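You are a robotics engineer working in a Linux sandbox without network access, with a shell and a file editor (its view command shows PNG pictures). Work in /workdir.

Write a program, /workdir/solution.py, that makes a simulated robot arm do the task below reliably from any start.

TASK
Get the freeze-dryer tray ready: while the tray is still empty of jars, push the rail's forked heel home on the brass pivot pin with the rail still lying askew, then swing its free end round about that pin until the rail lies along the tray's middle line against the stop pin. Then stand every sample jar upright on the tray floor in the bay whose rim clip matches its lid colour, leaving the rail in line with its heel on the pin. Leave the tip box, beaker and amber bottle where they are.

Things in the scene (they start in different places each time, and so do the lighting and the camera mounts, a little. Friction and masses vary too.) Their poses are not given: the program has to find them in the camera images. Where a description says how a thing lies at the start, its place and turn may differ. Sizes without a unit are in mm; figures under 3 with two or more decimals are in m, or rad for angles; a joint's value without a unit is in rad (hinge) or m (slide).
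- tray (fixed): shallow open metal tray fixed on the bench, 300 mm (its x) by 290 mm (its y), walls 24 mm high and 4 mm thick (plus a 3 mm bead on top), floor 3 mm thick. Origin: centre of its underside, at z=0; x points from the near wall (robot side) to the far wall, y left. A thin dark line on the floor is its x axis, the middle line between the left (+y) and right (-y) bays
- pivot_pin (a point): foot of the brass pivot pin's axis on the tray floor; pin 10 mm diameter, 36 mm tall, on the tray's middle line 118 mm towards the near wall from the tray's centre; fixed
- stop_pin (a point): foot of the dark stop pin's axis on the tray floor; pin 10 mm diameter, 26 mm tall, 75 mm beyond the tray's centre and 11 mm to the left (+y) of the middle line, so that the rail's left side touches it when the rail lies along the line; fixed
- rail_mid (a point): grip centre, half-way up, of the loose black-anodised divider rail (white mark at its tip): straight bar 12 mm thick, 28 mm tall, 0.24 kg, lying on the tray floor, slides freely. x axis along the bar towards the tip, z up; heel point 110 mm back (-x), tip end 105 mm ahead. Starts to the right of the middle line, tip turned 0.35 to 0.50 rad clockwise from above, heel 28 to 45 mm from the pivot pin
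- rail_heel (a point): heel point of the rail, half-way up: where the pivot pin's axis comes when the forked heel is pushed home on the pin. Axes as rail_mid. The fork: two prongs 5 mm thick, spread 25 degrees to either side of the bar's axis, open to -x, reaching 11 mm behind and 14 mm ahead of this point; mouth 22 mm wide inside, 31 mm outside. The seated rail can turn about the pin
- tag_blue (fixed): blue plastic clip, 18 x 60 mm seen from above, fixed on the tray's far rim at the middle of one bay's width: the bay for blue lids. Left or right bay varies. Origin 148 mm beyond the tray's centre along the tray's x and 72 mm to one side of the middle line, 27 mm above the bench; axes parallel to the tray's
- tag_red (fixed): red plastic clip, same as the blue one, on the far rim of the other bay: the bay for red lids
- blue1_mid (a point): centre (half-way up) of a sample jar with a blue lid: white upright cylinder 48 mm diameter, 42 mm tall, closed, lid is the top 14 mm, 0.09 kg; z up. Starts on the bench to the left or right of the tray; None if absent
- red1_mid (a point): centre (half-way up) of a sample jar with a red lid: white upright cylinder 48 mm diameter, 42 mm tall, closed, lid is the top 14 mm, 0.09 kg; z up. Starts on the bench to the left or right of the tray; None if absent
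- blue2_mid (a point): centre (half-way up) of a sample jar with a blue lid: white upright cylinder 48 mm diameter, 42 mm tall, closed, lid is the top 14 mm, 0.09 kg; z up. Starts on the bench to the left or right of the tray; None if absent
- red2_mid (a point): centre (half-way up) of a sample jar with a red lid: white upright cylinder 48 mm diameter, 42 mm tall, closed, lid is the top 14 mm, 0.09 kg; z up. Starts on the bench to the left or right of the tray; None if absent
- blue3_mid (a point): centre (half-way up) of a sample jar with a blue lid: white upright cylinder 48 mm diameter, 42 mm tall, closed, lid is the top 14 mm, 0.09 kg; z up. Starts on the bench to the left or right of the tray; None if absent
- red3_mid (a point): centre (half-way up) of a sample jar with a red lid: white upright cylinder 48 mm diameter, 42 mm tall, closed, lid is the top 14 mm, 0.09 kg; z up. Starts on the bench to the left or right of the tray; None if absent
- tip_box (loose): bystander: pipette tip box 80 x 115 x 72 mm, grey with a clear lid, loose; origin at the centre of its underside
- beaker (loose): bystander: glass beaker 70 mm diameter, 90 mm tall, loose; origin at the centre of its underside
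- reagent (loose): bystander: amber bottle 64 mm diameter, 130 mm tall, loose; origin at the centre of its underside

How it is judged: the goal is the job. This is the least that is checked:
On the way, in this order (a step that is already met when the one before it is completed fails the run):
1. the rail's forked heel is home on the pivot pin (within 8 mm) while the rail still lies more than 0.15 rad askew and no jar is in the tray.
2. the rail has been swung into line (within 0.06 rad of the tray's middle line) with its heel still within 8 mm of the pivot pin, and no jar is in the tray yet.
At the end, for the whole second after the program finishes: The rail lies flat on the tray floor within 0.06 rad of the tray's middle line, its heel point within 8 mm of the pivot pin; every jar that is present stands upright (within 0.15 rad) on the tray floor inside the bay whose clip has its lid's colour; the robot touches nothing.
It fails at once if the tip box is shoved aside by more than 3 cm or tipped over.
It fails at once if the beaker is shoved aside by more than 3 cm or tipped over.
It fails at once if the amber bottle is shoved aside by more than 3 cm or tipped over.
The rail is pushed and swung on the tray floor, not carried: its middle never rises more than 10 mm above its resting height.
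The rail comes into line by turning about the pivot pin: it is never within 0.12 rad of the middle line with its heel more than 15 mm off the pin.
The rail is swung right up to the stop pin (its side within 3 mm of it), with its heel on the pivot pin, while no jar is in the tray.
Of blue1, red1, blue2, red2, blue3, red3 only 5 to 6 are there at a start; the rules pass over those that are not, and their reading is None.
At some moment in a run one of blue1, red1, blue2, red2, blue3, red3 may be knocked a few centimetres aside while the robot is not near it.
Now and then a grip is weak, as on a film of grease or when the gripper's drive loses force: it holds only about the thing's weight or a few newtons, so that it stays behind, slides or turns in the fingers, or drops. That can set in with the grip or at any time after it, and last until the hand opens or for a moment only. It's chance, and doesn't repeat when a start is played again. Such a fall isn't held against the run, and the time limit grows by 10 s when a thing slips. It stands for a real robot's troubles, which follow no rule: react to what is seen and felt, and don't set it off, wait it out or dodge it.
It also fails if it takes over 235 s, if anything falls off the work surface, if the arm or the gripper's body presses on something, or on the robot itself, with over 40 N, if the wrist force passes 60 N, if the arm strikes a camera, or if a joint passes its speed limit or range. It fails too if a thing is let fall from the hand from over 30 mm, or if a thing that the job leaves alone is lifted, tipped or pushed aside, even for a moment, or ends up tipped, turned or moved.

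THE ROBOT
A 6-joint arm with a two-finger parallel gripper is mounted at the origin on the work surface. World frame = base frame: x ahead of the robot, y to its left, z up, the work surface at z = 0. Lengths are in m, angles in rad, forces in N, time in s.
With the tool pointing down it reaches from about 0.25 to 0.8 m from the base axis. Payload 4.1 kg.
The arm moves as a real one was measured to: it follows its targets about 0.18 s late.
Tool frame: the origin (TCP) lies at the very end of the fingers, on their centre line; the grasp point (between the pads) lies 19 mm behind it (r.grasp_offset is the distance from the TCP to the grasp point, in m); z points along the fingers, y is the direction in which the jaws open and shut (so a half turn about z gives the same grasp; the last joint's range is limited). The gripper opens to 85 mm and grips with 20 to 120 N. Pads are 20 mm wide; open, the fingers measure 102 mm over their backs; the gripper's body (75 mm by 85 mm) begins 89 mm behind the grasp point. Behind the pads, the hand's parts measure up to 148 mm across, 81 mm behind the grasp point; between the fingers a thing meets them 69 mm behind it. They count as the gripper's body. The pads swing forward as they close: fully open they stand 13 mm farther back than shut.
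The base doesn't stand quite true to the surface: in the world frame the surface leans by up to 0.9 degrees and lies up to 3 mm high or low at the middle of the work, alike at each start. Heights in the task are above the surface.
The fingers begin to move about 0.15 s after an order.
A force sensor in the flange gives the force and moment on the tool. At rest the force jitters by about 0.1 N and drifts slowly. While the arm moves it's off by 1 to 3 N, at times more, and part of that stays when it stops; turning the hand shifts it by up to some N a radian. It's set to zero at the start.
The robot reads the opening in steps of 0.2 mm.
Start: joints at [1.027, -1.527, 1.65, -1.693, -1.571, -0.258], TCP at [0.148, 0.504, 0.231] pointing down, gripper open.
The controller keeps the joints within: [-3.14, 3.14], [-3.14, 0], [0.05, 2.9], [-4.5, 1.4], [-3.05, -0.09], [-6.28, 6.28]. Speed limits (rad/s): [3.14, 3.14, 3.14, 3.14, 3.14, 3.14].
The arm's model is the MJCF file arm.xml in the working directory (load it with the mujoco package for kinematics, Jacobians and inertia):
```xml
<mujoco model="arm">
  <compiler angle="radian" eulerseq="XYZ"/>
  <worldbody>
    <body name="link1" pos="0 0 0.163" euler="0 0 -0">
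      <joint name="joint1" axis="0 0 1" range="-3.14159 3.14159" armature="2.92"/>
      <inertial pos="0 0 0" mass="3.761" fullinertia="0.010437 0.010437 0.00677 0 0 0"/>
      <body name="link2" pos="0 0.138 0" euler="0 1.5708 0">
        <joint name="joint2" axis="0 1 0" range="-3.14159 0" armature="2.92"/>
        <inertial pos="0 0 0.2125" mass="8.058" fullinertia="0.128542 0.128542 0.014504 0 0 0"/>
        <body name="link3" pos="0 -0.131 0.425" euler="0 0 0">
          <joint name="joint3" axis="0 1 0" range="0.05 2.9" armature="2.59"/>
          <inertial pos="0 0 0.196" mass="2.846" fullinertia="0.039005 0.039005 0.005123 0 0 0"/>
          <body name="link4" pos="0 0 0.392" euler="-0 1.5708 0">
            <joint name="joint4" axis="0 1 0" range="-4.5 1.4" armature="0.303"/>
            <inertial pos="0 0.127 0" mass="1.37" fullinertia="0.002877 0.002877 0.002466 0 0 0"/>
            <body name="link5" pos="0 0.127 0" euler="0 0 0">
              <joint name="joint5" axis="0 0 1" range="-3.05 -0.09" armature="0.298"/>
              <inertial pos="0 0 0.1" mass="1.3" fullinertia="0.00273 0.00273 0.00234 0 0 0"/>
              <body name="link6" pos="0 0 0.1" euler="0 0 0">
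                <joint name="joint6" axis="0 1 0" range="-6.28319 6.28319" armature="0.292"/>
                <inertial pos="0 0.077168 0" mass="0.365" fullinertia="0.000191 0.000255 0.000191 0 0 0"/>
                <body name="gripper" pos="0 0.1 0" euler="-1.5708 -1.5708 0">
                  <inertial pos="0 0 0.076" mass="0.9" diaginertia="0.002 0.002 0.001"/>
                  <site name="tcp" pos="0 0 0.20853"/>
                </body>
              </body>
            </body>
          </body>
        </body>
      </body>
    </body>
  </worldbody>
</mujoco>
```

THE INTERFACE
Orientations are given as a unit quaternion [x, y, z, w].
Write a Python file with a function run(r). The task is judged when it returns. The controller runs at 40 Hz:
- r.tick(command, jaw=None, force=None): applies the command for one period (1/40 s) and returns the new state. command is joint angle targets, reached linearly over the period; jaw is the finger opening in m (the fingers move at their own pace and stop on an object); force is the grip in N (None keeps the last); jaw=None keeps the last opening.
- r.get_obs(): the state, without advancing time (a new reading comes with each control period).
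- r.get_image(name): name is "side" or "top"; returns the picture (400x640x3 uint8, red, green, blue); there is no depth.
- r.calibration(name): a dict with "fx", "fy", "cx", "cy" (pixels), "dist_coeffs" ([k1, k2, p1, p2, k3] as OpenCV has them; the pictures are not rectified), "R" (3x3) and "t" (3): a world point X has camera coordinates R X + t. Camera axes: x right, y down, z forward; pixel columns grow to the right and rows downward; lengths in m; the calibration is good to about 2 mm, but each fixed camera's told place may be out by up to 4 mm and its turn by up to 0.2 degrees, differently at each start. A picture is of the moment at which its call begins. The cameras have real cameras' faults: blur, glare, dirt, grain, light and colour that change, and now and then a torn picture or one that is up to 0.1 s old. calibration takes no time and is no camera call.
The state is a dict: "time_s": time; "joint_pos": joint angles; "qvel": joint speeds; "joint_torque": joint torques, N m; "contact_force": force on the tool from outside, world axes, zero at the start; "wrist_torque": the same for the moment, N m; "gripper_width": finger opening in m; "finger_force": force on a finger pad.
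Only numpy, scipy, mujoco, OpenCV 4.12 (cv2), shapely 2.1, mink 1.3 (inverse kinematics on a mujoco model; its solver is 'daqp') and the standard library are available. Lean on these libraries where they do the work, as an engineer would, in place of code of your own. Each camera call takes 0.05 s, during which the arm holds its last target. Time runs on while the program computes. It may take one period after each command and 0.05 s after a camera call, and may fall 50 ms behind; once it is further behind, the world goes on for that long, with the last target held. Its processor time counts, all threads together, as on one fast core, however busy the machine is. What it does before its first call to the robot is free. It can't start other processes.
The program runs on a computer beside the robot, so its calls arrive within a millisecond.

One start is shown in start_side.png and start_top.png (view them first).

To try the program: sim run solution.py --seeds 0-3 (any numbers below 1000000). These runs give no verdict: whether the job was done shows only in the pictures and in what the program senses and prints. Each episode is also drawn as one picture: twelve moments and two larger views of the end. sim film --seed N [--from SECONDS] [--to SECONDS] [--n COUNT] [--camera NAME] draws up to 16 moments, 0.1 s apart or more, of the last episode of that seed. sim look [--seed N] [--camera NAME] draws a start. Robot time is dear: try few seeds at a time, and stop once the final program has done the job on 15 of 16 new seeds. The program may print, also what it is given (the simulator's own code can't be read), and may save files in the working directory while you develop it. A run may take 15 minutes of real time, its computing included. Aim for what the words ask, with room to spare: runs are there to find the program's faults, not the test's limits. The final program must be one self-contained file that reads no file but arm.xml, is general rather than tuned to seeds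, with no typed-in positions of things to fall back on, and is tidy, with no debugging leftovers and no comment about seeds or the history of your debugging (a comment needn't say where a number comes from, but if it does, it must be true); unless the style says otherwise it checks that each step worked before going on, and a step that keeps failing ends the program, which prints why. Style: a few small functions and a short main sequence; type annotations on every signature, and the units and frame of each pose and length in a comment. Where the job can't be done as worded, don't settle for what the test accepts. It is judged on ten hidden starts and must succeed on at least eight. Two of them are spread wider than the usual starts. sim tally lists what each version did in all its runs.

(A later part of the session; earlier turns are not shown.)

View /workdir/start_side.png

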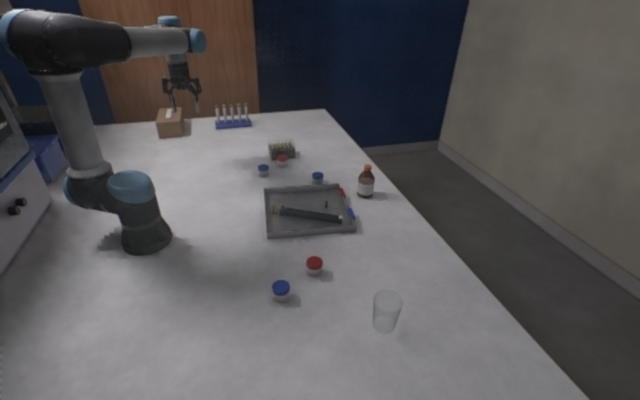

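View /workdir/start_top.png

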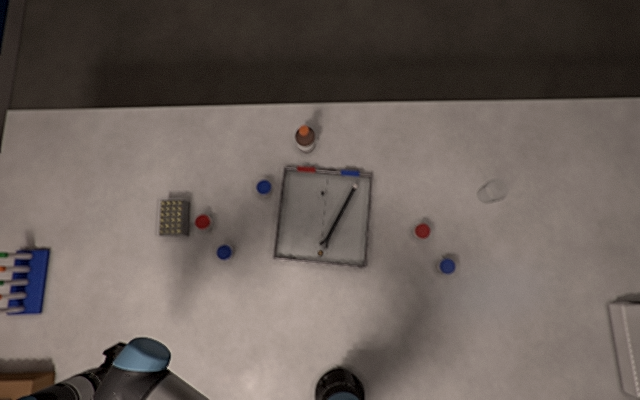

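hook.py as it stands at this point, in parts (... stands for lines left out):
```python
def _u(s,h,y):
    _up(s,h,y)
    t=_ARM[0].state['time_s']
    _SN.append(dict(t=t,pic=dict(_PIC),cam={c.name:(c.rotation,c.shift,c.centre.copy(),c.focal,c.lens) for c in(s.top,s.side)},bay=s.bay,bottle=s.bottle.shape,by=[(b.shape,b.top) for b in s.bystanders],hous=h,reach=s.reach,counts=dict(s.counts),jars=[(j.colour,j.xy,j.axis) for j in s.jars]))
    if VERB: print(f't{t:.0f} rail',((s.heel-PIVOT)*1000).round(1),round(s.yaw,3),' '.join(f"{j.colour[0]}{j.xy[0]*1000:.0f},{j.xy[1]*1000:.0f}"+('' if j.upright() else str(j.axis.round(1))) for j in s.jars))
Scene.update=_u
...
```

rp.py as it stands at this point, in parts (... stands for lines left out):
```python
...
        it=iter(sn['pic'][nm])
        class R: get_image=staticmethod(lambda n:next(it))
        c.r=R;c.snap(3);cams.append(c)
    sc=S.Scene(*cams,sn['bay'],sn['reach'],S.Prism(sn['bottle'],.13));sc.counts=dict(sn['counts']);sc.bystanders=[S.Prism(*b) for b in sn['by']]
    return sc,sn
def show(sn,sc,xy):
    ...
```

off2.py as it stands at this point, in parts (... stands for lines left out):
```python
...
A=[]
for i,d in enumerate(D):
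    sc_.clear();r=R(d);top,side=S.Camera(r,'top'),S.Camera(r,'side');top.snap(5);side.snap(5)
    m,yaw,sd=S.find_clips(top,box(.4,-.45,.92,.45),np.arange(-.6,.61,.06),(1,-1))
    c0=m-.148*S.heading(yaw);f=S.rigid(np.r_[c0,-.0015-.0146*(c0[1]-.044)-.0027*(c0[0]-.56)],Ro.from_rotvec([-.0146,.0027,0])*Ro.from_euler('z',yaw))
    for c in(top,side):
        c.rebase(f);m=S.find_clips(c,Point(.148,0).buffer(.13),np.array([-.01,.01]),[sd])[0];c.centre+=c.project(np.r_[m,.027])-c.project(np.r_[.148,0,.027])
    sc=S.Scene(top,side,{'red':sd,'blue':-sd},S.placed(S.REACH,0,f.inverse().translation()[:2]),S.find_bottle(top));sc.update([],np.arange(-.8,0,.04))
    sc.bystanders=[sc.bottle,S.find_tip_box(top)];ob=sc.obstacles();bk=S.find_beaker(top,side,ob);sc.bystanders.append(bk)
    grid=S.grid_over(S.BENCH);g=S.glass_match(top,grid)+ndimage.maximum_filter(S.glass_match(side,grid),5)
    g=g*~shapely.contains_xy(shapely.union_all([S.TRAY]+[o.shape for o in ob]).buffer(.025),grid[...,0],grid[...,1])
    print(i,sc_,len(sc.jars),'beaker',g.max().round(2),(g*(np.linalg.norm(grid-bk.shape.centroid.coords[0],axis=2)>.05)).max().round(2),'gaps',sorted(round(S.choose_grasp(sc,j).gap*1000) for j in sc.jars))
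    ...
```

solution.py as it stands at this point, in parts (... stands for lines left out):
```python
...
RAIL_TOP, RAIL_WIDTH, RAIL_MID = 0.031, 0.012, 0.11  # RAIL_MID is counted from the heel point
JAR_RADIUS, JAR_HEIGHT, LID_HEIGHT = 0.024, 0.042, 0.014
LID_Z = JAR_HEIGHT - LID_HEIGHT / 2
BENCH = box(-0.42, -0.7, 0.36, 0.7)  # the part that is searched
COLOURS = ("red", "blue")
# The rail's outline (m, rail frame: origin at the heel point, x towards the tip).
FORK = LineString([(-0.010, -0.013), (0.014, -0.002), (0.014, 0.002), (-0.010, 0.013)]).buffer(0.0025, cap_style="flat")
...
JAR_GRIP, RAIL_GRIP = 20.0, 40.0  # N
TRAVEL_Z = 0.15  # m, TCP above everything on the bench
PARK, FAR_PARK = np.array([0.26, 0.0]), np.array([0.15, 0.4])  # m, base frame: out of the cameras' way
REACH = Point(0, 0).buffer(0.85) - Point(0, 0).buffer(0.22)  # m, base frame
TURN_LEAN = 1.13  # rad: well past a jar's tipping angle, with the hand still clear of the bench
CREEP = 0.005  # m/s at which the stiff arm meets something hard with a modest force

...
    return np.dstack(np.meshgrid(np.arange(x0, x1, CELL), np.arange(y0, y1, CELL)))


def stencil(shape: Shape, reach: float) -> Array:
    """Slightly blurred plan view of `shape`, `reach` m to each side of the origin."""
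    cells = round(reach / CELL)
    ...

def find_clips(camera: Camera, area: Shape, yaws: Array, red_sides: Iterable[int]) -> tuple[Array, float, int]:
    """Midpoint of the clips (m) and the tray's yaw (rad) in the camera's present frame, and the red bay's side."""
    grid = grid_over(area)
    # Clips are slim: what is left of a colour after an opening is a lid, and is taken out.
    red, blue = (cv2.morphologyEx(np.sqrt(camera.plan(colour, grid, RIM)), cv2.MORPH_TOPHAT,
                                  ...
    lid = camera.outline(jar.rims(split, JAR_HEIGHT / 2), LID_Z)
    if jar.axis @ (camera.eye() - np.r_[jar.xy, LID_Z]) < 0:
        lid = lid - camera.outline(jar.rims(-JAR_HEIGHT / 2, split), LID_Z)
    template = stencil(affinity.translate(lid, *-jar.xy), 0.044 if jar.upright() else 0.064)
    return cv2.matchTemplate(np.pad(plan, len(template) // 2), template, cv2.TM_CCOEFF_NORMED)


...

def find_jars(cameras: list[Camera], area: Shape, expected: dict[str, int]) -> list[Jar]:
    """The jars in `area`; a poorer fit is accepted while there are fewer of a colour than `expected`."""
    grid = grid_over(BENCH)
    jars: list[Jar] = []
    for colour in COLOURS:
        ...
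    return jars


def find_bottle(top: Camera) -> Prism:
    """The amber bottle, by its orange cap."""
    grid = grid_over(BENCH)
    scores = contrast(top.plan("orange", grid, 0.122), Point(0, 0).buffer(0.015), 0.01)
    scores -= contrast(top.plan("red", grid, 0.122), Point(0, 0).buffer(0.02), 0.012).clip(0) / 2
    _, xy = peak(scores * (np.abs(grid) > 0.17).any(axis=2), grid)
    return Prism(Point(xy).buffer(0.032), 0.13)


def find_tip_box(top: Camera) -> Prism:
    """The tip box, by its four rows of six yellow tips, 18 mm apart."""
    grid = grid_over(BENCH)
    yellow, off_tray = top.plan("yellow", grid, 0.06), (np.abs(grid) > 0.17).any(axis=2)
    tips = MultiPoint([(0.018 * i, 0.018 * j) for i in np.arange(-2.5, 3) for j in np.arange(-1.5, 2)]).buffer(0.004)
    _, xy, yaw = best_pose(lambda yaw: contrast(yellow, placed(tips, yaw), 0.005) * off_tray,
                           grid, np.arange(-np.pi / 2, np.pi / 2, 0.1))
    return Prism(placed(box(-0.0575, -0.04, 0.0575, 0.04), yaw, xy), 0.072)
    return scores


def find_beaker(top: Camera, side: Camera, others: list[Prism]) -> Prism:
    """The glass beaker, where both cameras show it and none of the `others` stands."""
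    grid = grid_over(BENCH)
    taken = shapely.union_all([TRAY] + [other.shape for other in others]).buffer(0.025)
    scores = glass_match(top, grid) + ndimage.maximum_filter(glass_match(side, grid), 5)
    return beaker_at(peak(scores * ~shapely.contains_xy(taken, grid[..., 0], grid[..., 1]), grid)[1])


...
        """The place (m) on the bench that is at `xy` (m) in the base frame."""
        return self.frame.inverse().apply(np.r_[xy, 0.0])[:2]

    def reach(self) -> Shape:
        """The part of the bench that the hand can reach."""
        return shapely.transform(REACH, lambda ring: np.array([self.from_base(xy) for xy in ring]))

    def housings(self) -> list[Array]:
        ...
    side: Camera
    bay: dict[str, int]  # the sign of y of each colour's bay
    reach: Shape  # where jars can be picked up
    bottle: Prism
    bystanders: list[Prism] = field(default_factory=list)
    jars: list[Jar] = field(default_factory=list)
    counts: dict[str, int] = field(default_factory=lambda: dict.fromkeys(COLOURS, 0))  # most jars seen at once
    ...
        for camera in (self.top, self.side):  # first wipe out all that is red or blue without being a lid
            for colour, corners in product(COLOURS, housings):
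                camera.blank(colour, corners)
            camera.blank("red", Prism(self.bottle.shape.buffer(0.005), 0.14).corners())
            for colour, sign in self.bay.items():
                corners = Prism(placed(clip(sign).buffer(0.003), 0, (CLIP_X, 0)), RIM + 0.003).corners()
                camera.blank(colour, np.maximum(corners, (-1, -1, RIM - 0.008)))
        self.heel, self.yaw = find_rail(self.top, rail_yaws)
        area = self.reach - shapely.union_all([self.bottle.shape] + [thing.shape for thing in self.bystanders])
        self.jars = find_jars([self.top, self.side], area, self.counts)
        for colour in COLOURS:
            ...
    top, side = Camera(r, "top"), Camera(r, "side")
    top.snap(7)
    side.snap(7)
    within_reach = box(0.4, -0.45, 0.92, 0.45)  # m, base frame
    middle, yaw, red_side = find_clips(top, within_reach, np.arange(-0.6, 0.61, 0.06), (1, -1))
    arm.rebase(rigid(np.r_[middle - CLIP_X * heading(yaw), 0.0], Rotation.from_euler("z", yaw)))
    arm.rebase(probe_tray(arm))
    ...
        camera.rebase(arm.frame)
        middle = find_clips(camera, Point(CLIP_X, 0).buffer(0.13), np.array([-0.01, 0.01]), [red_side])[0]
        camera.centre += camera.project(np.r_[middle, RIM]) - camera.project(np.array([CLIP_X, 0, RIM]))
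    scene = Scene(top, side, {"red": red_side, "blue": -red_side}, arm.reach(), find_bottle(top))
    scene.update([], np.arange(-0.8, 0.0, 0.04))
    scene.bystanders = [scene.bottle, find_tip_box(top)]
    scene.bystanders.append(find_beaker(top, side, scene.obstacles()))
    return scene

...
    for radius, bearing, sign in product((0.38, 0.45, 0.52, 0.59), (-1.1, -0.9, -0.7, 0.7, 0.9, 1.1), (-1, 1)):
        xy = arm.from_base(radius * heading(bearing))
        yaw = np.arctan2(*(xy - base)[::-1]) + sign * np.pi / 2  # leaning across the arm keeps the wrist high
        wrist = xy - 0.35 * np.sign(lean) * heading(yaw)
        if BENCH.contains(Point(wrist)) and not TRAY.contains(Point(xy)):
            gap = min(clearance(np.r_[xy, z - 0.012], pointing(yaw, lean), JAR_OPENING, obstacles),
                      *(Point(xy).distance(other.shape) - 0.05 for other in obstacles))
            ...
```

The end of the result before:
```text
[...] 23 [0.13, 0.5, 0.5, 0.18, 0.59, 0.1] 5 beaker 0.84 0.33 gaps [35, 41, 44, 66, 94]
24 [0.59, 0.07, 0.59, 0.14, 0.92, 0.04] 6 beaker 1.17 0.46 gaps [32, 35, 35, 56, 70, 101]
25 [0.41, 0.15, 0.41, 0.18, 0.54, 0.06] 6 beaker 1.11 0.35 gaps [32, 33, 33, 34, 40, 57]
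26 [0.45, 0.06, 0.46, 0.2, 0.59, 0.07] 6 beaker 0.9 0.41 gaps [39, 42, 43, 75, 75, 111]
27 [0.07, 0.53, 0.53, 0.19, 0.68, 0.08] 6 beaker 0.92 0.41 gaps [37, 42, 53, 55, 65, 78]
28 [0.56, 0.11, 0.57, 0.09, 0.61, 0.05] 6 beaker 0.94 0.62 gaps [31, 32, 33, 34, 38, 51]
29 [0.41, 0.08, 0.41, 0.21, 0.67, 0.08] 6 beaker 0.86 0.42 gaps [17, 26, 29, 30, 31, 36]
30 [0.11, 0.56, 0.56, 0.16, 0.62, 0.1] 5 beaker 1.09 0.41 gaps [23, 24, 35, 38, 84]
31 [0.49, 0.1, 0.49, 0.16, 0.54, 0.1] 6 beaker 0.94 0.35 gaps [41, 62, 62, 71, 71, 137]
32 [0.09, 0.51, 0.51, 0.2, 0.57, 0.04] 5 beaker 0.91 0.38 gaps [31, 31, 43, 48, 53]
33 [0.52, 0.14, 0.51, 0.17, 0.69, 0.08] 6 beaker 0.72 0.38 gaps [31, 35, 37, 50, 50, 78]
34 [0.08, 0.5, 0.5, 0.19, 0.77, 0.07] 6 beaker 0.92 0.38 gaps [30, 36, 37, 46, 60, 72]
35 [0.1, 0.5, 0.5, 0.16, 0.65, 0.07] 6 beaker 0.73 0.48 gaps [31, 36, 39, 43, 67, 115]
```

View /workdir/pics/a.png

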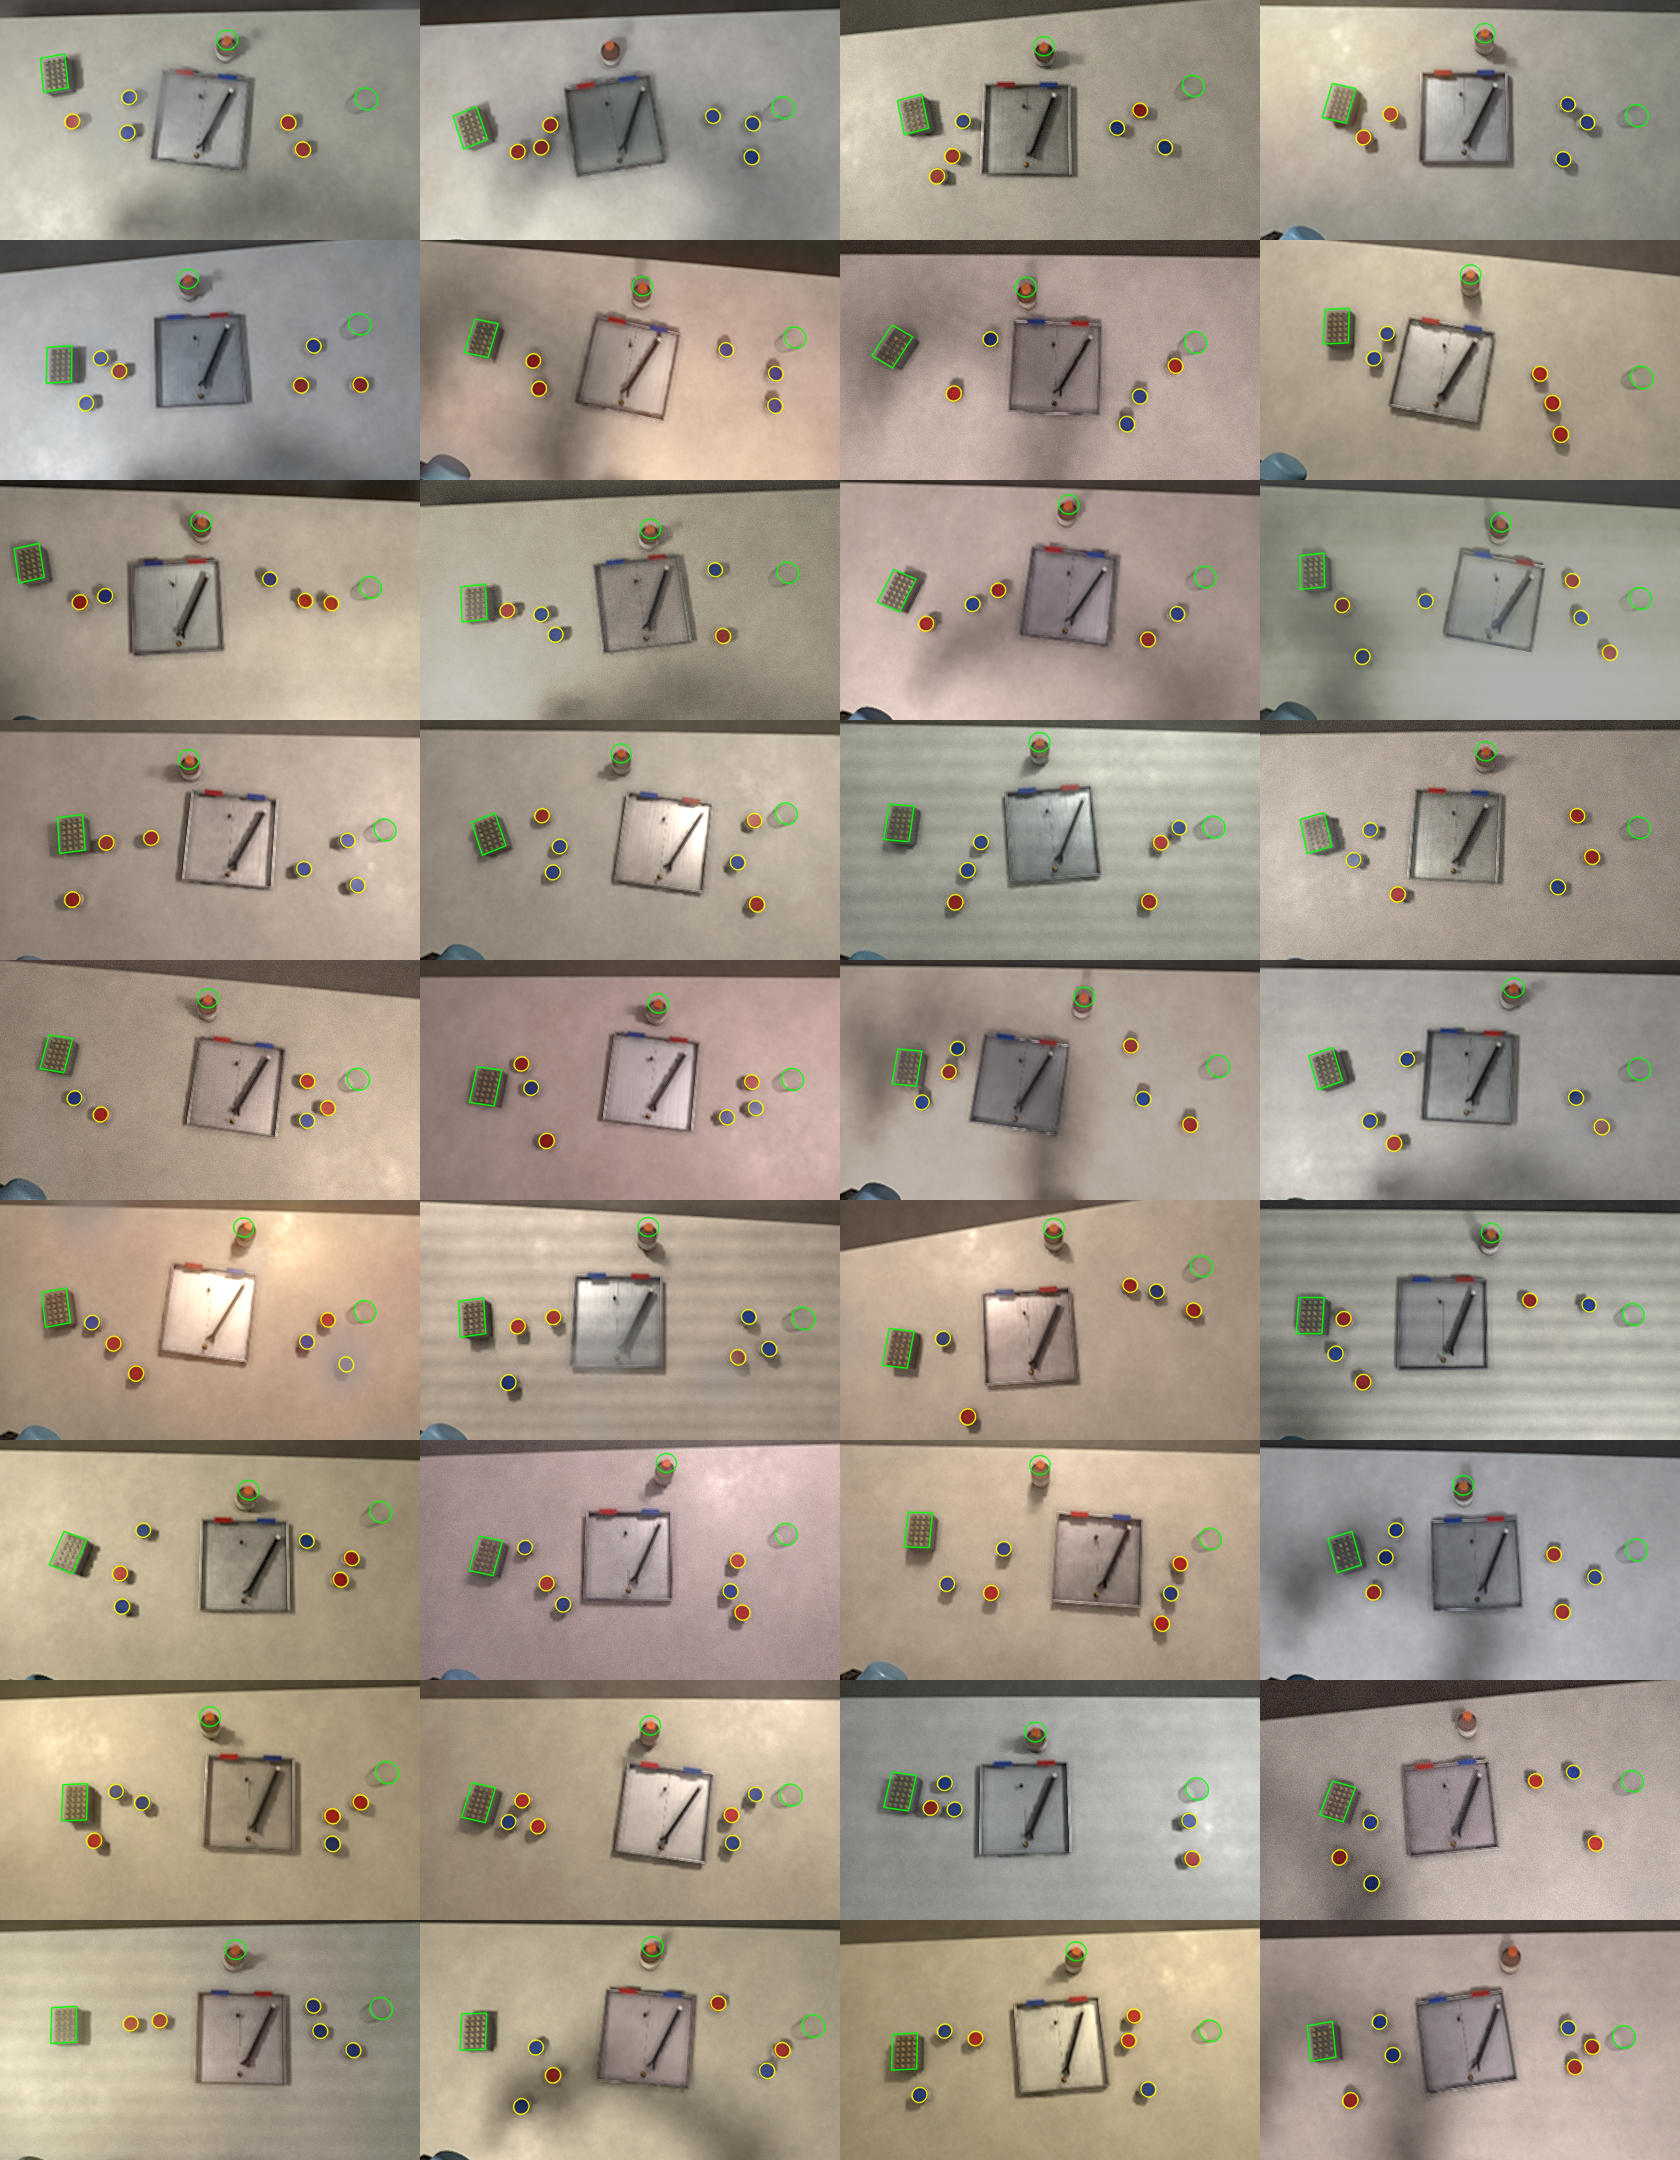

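```bash
cd /workdir; python3 - <<'E'
s=open('solution.py').read()
def rep(a,b,n=1):
    global s
    assert s.count(a)==n,(a,s.count(a)); s=s.replace(a,b)
rep("BENCH = box(-0.42, -0.7, 0.36, 0.7)  # the part that is searched\n","")
rep("REACH = Point(0, 0).buffer(0.85) - Point(0, 0).buffer(0.22)  # m, base frame\n",
"""AHEAD = box(0.28, -0.7, 0.92, 0.7)  # m, base frame: searched for the tray and the bystanders
REACH = box(0.12, -0.7, 0.92, 0.7) & (Point(0, 0).buffer(0.85) - Point(0, 0).buffer(0.22))  # likewise, for jars
""")
rep('''def stencil(''','''def within(area: Shape, grid: Array) -> Array:
    """Which points of `grid` (m) lie in `area`."""
    shapely.prepare(area)
    return shapely.contains_xy(area, grid[..., 0], grid[..., 1])


def stencil(''')
rep("grid_over(BENCH)","grid_over(area)",4)
rep("def find_bottle(top: Camera)","def find_bottle(top: Camera, area: Shape)");rep("The amber bottle, by","The amber bottle in `area`, by")
rep("scores * (np.abs(grid) > 0.17).any(axis=2)","scores * within(area, grid)")
rep("def find_tip_box(top: Camera)","def find_tip_box(top: Camera, area: Shape)");rep("The tip box, by","The tip box in `area`, by")
rep('''yellow, off_tray = top.plan("yellow", grid, 0.06), (np.abs(grid) > 0.17).any(axis=2)''','''yellow, possible = top.plan("yellow", grid, 0.06), within(area, grid)''');rep("* off_tray","* possible")
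rep("side: Camera, others: list[Prism])","side: Camera, area: Shape, others: list[Prism])");rep("The glass beaker, where","The glass beaker in `area`, where")
rep("[TRAY] + [other.shape","[other.shape");rep("~shapely.contains_xy(taken, grid[..., 0], grid[..., 1])","within(area - taken, grid)")
rep('''    def reach(self) -> Shape:
        """The part of the bench that the hand can reach."""
        return shapely.transform(REACH,''','''    def area_from_base(self, area: Shape) -> Shape:
        """The part of the bench that is `area` in the base frame."""
        return shapely.transform(area,''')
rep('''    within_reach = box(0.4, -0.45, 0.92, 0.45)  # m, base frame
''','');rep("top, within_reach,","top, AHEAD,")
rep('''    scene = Scene(top, side, {"red": red_side, "blue": -red_side}, arm.reach(), find_bottle(top))''','''    bench = arm.area_from_base(AHEAD) - TRAY.buffer(0.02)
    bystanders = [find_bottle(top, bench), find_tip_box(top, bench)]
    scene = Scene(top, side, {"red": red_side, "blue": -red_side}, arm.area_from_base(REACH), bystanders)''')
rep('''    scene.bystanders = [scene.bottle, find_tip_box(top)]
''','');rep("find_beaker(top, side, scene","find_beaker(top, side, bench, scene")
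rep('''    bottle: Prism
    bystanders: list[Prism] = field(default_factory=list)''','''    bystanders: list[Prism]  # the amber bottle first''')
rep("self.bottle.shape.buffer","self.bystanders[0].shape.buffer");rep("[self.bottle.shape] + ","")
rep('''        wrist = xy - 0.35 * np.sign(lean) * heading(yaw)
        if BENCH.contains(Point(wrist)) and not TRAY.contains(Point(xy)):''','''        wrist = xy - 0.3 * np.sin(lean) * heading(yaw)
        if scene.reach.buffer(0.07).contains(Point(wrist)) and not TRAY.contains(Point(xy)):''')
open('solution.py','w').write(s)
h=open('hook.py').read().replace("bottle=s.bottle.shape,","");open('hook.py','w').write(h)
h=open('rp.py').read().replace("S.Prism(sn['bottle'],.13))","[])");open('rp.py','w').write(h)
h=open('off2.py').read()
h=h.replace("box(.4,-.45,.92,.45)","S.AHEAD").replace("    sc=S.Scene","    fi=f.inverse();T=lambda a:S.placed(a,-yaw,fi.translation()[:2]);be=T(S.AHEAD)-S.TRAY.buffer(.02)\n    sc=S.Scene").replace("S.placed(S.REACH,0,f.inverse().translation()[:2]),S.find_bottle(top))","T(S.REACH),[S.find_bottle(top,be),S.find_tip_box(top,be)])").replace("sc.bystanders=[sc.bottle,S.find_tip_box(top)];","").replace("find_beaker(top,side,ob)","find_beaker(top,side,be,ob)")
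a=h.index("    grid=S.grid_over");b=h.index("    im=avg");h=h[:a]+"    print(i,sc_,len(sc.jars),[np.round(b.shape.centroid.coords[0],2).tolist() for b in sc.bystanders])\n"+h[b:]
open('off2.py','w').write(h)
E
python3 off2.py; cat solution.py hook.py > x.py; sim run x.py --seeds 29-32
```

```text
0 [0.44, 0.08, 0.44, 0.21, 0.07, 0.55] 5 [[0.23, -0.06], [0.09, 0.48], [0.11, -0.5]]
1 [0.51, 0.1, 0.51, 0.16, 0.07, 0.54] 6 [[0.24, -0.03], [0.06, 0.45], [-0.05, -0.53]]
2 [0.57, 0.1, 0.56, 0.15, 0.05, 0.77] 6 [[0.25, -0.06], [0.04, 0.36], [0.13, -0.54]]
3 [0.46, 0.09, 0.47, 0.11, 0.05, 0.62] 5 [[0.25, -0.07], [0.03, 0.4], [-0.01, -0.54]]
4 [0.08, 0.51, 0.51, 0.19, 0.06, 0.65] 6 [[0.24, 0.02], [-0.0, 0.44], [0.08, -0.51]]
5 [0.49, 0.11, 0.49, 0.21, 0.07, 0.61] 5 [[0.25, 0.01], [-0.01, 0.48], [0.19, -0.5]]
6 [0.1, 0.53, 0.53, 0.22, 0.06, 0.79] 5 [[0.23, 0.1], [0.04, 0.52], [0.08, -0.43]]
7 [0.46, 0.09, 0.45, 0.16, 0.06, 0.59] 5 [[0.29, -0.04], [0.07, 0.36], [0.07, -0.61]]
8 [0.09, 0.5, 0.5, 0.17, 0.09, 0.72] 5 [[0.25, -0.09], [0.16, 0.46], [0.02, -0.62]]
9 [0.1, 0.48, 0.47, 0.18, 0.05, 0.63] 5 [[0.21, -0.05], [0.06, 0.54], [0.03, -0.47]]
10 [0.51, 0.08, 0.51, 0.21, 0.08, 0.67] 5 [[0.27, 0.04], [-0.06, 0.55], [0.1, -0.42]]
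11 [0.08, 0.41, 0.41, 0.22, 0.07, 0.33] 6 [[0.23, 0.03], [-0.03, 0.61], [0.08, -0.44]]
12 [0.52, 0.09, 0.53, 0.21, 0.09, 0.53] 6 [[0.22, 0.16], [-0.04, 0.51], [0.06, -0.48]]
13 [0.1, 0.37, 0.37, 0.21, 0.08, 0.48] 6 [[0.24, 0.18], [-0.06, 0.57], [0.13, -0.37]]
14 [0.07, 0.41, 0.41, 0.15, 0.06, 0.43] 6 [[0.27, 0.02], [0.07, 0.48], [-0.04, -0.5]]
15 [0.53, 0.11, 0.54, 0.15, 0.03, 0.55] 6 [[0.26, -0.08], [-0.03, 0.44], [0.05, -0.58]]
16 [0.51, 0.09, 0.51, 0.24, 0.08, 0.58] 5 [[0.24, 0.13], [0.01, 0.6], [0.06, -0.37]]
17 [0.07, 0.49, 0.48, 0.23, 0.08, 0.46] 6 [[0.23, 0.01], [-0.09, 0.52], [0.04, -0.43]]
18 [0.08, 0.5, 0.5, 0.17, 0.06, 0.59] 6 [[0.28, -0.17], [-0.0, 0.37], [0.13, -0.62]]
19 [0.08, 0.55, 0.55, 0.16, 0.07, 0.79] 5 [[0.27, -0.12], [-0.01, 0.45], [0.04, -0.53]]
20 [0.3, 0.09, 0.31, 0.19, 0.07, 0.35] 6 [[0.26, -0.08], [-0.06, 0.49], [0.05, -0.49]]
21 [0.08, 0.46, 0.46, 0.14, 0.06, 0.31] 6 [[0.28, -0.09], [-0.01, 0.45], [0.0, -0.57]]
22 [0.08, 0.37, 0.37, 0.17, 0.06, 0.42] 5 [[0.32, -0.1], [-0.02, 0.41], [0.18, -0.56]]
23 [0.13, 0.5, 0.5, 0.18, 0.1, 0.59] 5 [[0.27, -0.16], [0.02, 0.42], [0.01, -0.61]]
24 [0.59, 0.07, 0.59, 0.14, 0.04, 0.92] 6 [[0.22, -0.0], [0.02, 0.56], [0.17, -0.43]]
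25 [0.41, 0.09, 0.41, 0.18, 0.06, 0.54] 6 [[0.28, -0.12], [-0.01, 0.46], [0.06, -0.5]]
26 [0.45, 0.06, 0.46, 0.2, 0.07, 0.59] 6 [[0.27, 0.21], [0.05, 0.59], [0.08, -0.34]]
27 [0.07, 0.53, 0.53, 0.19, 0.08, 0.68] 6 [[0.23, 0.03], [0.05, 0.42], [0.01, -0.51]]
28 [0.56, 0.11, 0.57, 0.09, 0.05, 0.61] 6 [[0.24, 0.14], [-0.03, 0.55], [0.1, -0.41]]
29 [0.41, 0.08, 0.41, 0.21, 0.08, 0.67] 6 [[0.25, 0.09], [-0.06, 0.6], [0.09, -0.38]]
30 [0.11, 0.56, 0.56, 0.16, 0.1, 0.62] 5 [[0.22, -0.04], [0.06, 0.39], [0.03, -0.54]]
31 [0.49, 0.1, 0.49, 0.16, 0.1, 0.54] 6 [[0.27, -0.09], [0.05, 0.35], [0.0, -0.59]]
32 [0.09, 0.51, 0.51, 0.2, 0.04, 0.57] 5 [[0.26, 0.03], [0.02, 0.56], [0.09, -0.43]]
33 [0.52, 0.14, 0.51, 0.17, 0.08, 0.69] 6 [[0.27, 0.01], [-0.03, 0.54], [0.07, -0.51]]
34 [0.08, 0.5, 0.5, 0.19, 0.07, 0.77] 6 [[0.28, -0.07], [0.02, 0.5], [-0.01, -0.47]]
35 [0.1, 0.5, 0.5, 0.16, 0.07, 0.65] 6 [[0.24, -0.18], [0.06, 0.45], [-0.07, -0.48]]
seed 29: ran (131.64 s, 8.02 s of it while the program computed)
  peaks (forces smoothed over 0.04 s; joint_speed as a share of its limit): {'wrist_N': 12.06, 'joint_speed': 0.36}
  printed:
    t23 rail [ 36.4 -15.3] -0.366 r-147,487 r-37,-260 r11,-350 b14,432 b-123,-259 b-19,344
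     home -0.3 home -0.5 home -0.6 stop 0.006
    t45 rail [ 0.8 -1.3] 0.008 r-147,487 r-37,-260 r11,-350 b-123,-259 b-19,343 b13,403
    t58 rail [ 0.8 -1.3] 0.008 r-147,487 r-37,-260 r11,-350 b-0,-75 b-19,343 b13,403
    t72 rail [ 0.9 -1.3] 0.008 r-96,75 r-147,487 r11,-350 b-0,-75 b-19,343 b13,403
    t86 rail [ 0.8 -1.3] 0.008 r-96,75 r-147,487 r11,-350 b97,-75 b-0,-75 b13,399
    t101 rail [ 0.8 -1.3] 0.008 r-96,75 r95,75 r-147,487 b98,-75 b13,399 b-0,-75
    t116 rail [ 0.9 -1.3] 0.008 r-96,75 r95,75 r-147,487 b98,-75 b-95,-75 b0,-75
    t130 rail [ 0.8 -1.3] 0.008 r-96,75 r95,75 r-0,75 b98,-75 b-95,-75 b0,-75
    done: the rail is in line and 6 jars stand in their bays
    log 004_317
seed 30: ran (129.51 s, 7.38 s of it while the program computed)
  peaks (forces smoothed over 0.04 s; joint_speed as a share of its limit): {'wrist_N': 15.49, 'joint_speed': 0.47}
  printed:
    t23 rail [ 32.3 -16.3] -0.406 r-174,-521 r3,300 b-55,-523 b-3,222 b83,258
     home 0.1 home 0.1 home 0.0 stop 0.0072
    t46 rail [0.2 0.1] 0.002 r-174,-521 r3,300 b-55,-523 b-3,223 b84,258
    t60 rail [0.2 0. ] 0.002 r-174,-521 r4,300 b-55,-523 b96,75 b83,258
    t73 rail [0.2 0.1] 0.002 r-174,-521 r4,301 b-55,-523 b-94,75 b96,75
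    lost the jar
    t84 rail [0.3 0. ] 0.002 r-174,-521 r4,300 b-55,-523 b-94,75 b96,75
    t98 rail [0.3 0.1] 0.002 r-174,-521 r1,-75 b-55,-523 b-94,75 b96,75
    t112 rail [0.2 0. ] 0.002 r0,-75 r95,-74 b-55,-523 b-94,75 b96,75
    t127 rail [0.1 0. ] 0.002 r0,-75 r95,-74 b-95,75 b96,76 b-1,76
    done: the rail is in line and 5 jars stand in their bays
    log 006_221
seed 31: ran (131.8 s, 7.55 s of it while the program computed)
  peaks (forces smoothed over 0.04 s; joint_speed as a share of its limit): {'wrist_N': 12.77, 'joint_speed': 0.42}
  printed:
    t25 rail [ 30.5 -15.5] -0.468 r-169,-454 r56,-292 r-128,362 b-27,258 b73,-422 b-217,264
     home -0.5 home -0.6 home -0.7 stop 0.0071
    t48 rail [-0.6  0.2] 0.004 r56,-292 r-127,362 r-129,-454 b-216,264 b-26,258 b73,-422
    t60 rail [-0.5  0.3] 0.002 r-127,362 r-129,-454 r56,-292 b95,-74 b-217,264 b73,-422
    t74 rail [-0.4 -0.3] 0.008 r-129,-453 r-127,362 r56,-292 b-1,-74 b95,-74 b73,-422
    t88 rail [-0.   0.2] 0.002 r-129,-453 r-127,362 r-95,76 b-1,-74 b95,-74 b73,-422
    t102 rail [-0.2 -0.4] 0.008 r-129,-453 r95,76 r-95,76 b-1,-74 b95,-74 b72,-422
    t115 rail [-0.5  0.3] 0.002 r95,76 r-129,-453 r-95,76 b95,-74 b-0,-74 b-95,-74
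    t130 rail [-0.6  0.3] 0.002 r95,76 r-95,76 r1,76 b95,-74 b-0,-75 b-95,-74
    done: the rail is in line and 6 jars stand in their bays
    log 005_781
seed 32: ran (117.4 s, 7.1 s of it while the program computed)
  peaks (forces smoothed over 0.04 s; joint_speed as a share of its limit): {'wrist_N': 12.78, 'joint_speed': 0.43}
  printed:
    t22 rail [ 35.2 -18.8] -0.428 r46,264 r33,357 b108,-234 b25,-254 b-34,-359
     home -1.9 home -2.0 home -2.1 stop 0.0055
    t45 rail [-0.5 -0.9] 0.01 r45,264 r33,357 b-34,-359 b69,-220 b25,-255
    t59 rail [-0.5 -0.7] 0.008 r45,264 r33,357 b-97,75 b25,-254 b-34,-359
    t73 rail [-0.5 -0.7] 0.008 r46,264 r33,357 b-97,75 b96,75 b-34,-359
    t86 rail [-0.6 -0.7] 0.008 r-1,-76 r33,357 b-97,75 b96,75 b-34,-359
    t101 rail [-0.3 -0.7] 0.008 r-96,-76 r-0,-76 b-97,75 b96,75 b-34,-359
    t115 rail [-0.7 -0.7] 0.008 r-96,-76 r-0,-76 b-97,75 b-0,74 b96,75
    done: the rail is in line and 5 jars stand in their bays
    log 003_655
seed 29 drawn, picture: /workdir/pics/film_44_29.png
seed 30 drawn, picture: /workdir/pics/film_44_30.png
seed 31 drawn, picture: /workdir/pics/film_44_31.png
seed 32 drawn, picture: /workdir/pics/film_44_32.png
4 run
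```

View /workdir/pics/film_44_29.png

```bash
cd /workdir; python3 - <<'E'
s=open('solution.py').read()
s=s.replace('''    template = stencil(affinity.translate(lid, *-jar.xy), 0.044 if jar.upright() else 0.064)
''','''    lid = affinity.translate(lid, *-jar.xy)
    template = stencil(lid, np.abs(lid.bounds).max() + 0.006 if jar.upright() else 0.064)
''')
open('solution.py','w').write(s)
E
cat > t3.py <<'E'
from rp import *
f=S.fit_jar
def g(c,col,xy,*a):
    s,j=f(c,col,xy,*a);out.append(f'{col[0]}{s:.2f}({j.xy[0]*1000:.0f},{j.xy[1]*1000:.0f}){"" if j.upright() else "*"}')
    return s,j
S.fit_jar=g
for n,ks in(('004',(1,4,7)),('006',(1,7)),('005',(1,7)),('003',(1,6))):
  for k in ks:
    out=[];sc,sn=load(n,k);sc.update(sn['hous'],np.arange(-.3,.05,.04));print(n,k,*out)
E
python3 t3.py; sed -i 's/^A=\[\]/A=[];fj=S.fit_jar\ndef g(*a):\n    s,j=fj(*a);sc_.append(("U" if j.upright() else "x")+f"{s:.2f}");return s,j\nS.fit_jar=g/; s/print(i,sc_,.*/print(i,len(sc.jars),*sorted(x for x in sc_ if isinstance(x,str)))/' off2.py; python3 off2.py; sim tally | tail -2
```

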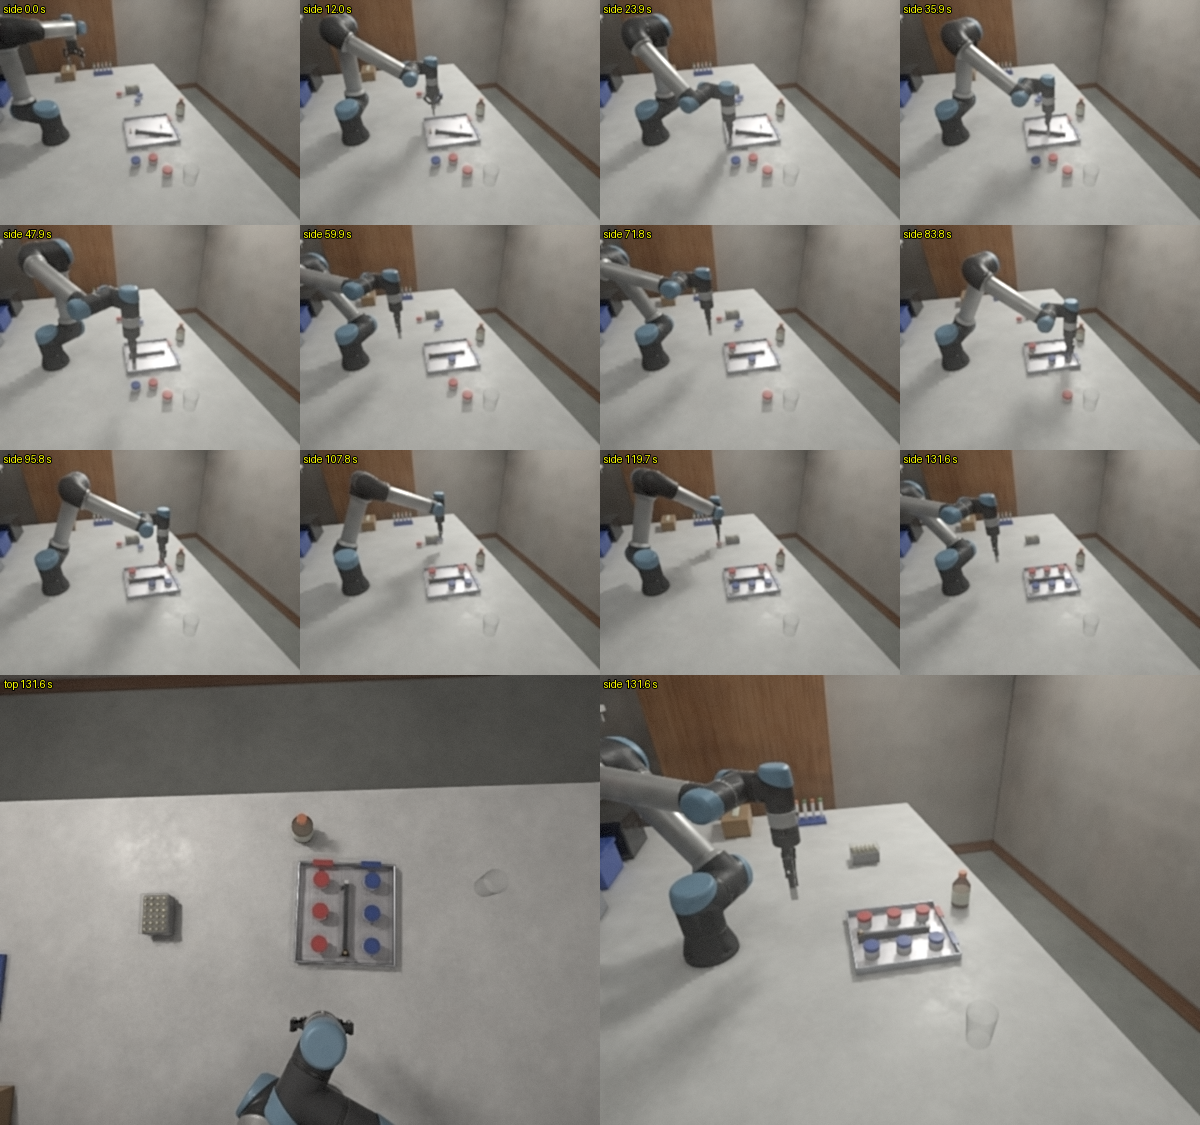

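```text
004 1 r0.93(11,-350) r0.94(-37,-260) r0.95(-147,487) b0.94(-123,-259) b0.95(-19,344) b0.93(13,400)
004 4 r0.93(11,-350) r0.96(-96,75) r0.95(-147,487) b0.95(-0,-75) b0.96(97,-75) b0.95(13,399)
004 7 r0.96(-96,75) r0.95(-0,75) r0.95(95,75) b0.95(-95,-75) b0.94(0,-75) b0.96(98,-75)
006 1 r0.96(-174,-521) r0.94(3,300) b0.97(-55,-523) b0.96(-3,223) b0.95(84,258)
006 7 r0.96(0,-75) r0.95(95,-74) b0.96(-95,75) b0.96(-1,76) b0.96(96,76)
005 1 r0.94(-129,-454) r0.95(56,-292) r0.95(-127,362) b0.94(73,-422) b0.95(-26,258) b0.96(-216,264)
005 7 r0.92(1,76) r0.92(-95,76) r0.95(95,76) b0.96(-95,-74) b0.97(-0,-75) b0.97(95,-74)
003 1 r0.96(45,264) r0.96(33,357) b0.94(-34,-359) b0.80(25,-254) b0.82(69,-220) b0.45(-67,19)* b0.46(64,17)*
003 6 r0.96(-96,-76) r0.95(-0,-76) b0.97(-97,75) b0.96(-0,74) b0.96(96,75)
0 5 U0.93 U0.94 U0.96 U0.96 U0.96
1 6 U0.93 U0.94 U0.94 U0.95 U0.95 U0.96 x0.71
2 6 U0.48 U0.49 U0.91 U0.93 U0.95 U0.95 U0.95 U0.95 x0.48 x0.57
3 5 U0.53 U0.61 U0.95 U0.95 U0.95 U0.96 U0.96 x0.69 x0.69
4 6 U0.94 U0.95 U0.95 U0.96 U0.96 U0.96
5 5 U0.92 U0.93 U0.93 U0.93 U0.94
6 5 U0.93 U0.94 U0.95 U0.95 U0.96 x0.53 x0.53
7 5 U0.95 U0.95 U0.95 U0.95 U0.95 x0.60 x0.60 x0.61
8 5 U0.60 U0.71 U0.93 U0.93 U0.94 U0.94 U0.95
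9 5 U0.95 U0.95 U0.96 U0.96 U0.96 x0.62 x0.72
10 5 U0.94 U0.95 U0.95 U0.95 U0.95 x0.57
11 6 U0.68 U0.69 U0.92 U0.94 U0.95 U0.95 U0.96 U0.96
12 6 U0.56 U0.61 U0.94 U0.95 U0.96 U0.96 U0.97 U0.97 x0.45 x0.47
13 6 U0.95 U0.95 U0.96 U0.96 U0.97 U0.97 x0.59 x0.62
14 6 U0.95 U0.95 U0.95 U0.95 U0.96 U0.96 x0.60 x0.61
15 6 U0.48 U0.51 U0.51 U0.94 U0.95 U0.96 U0.96 U0.96 U0.98
16 5 U0.62 U0.68 U0.94 U0.95 U0.96 U0.96 U0.97
17 6 U0.61 U0.94 U0.95 U0.95 U0.96 U0.97 U0.97 x0.48 x0.57
18 6 U0.93 U0.94 U0.94 U0.95 U0.95 U0.97 x0.60 x0.68
19 5 U0.93 U0.95 U0.95 U0.96 U0.96
20 6 U0.48 U0.59 U0.60 U0.94 U0.95 U0.96 U0.96 U0.96 U0.97 x0.49 x0.75
21 6 U0.91 U0.95 U0.95 U0.95 U0.96 U0.96 x0.58 x0.62 x0.63
22 5 U0.93 U0.94 U0.94 U0.95 U0.95 x0.41 x0.58 x0.62
23 5 U0.66 U0.68 U0.93 U0.95 U0.95 U0.95 U0.96
24 6 U0.59 U0.93 U0.94 U0.94 U0.95 U0.95 U0.96
25 6 U0.56 U0.59 U0.95 U0.95 U0.96 U0.96 U0.97 U0.97 x0.51 x0.52
26 6 U0.62 U0.65 U0.94 U0.94 U0.95 U0.96 U0.96 U0.97 x0.42
27 6 U0.93 U0.94 U0.95 U0.95 U0.95 U0.96 x0.46 x0.59
28 6 U0.94 U0.94 U0.94 U0.94 U0.94 U0.95 x0.55
29 6 U0.59 U0.59 U0.95 U0.96 U0.96 U0.96 U0.96 U0.96 x0.45
30 5 U0.94 U0.95 U0.95 U0.96 U0.97 x0.50 x0.54 x0.55
31 6 U0.63 U0.64 U0.93 U0.93 U0.94 U0.95 U0.96 U0.96 x0.39
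32 5 U0.94 U0.95 U0.95 U0.95 U0.96
33 6 U0.53 U0.94 U0.95 U0.95 U0.95 U0.96 U0.96
34 6 U0.53 U0.59 U0.94 U0.95 U0.95 U0.95 U0.95 U0.96
35 6 U0.94 U0.94 U0.94 U0.95 U0.95 U0.96 x0.45 x0.51 x0.54
version 7, x.py: 4 runs, on seeds 29-32; peak wrist force 16 N, highest fall 0 mm, largest shift of a thing to be left alone 0 mm
The program as it stands hasn't run.
```

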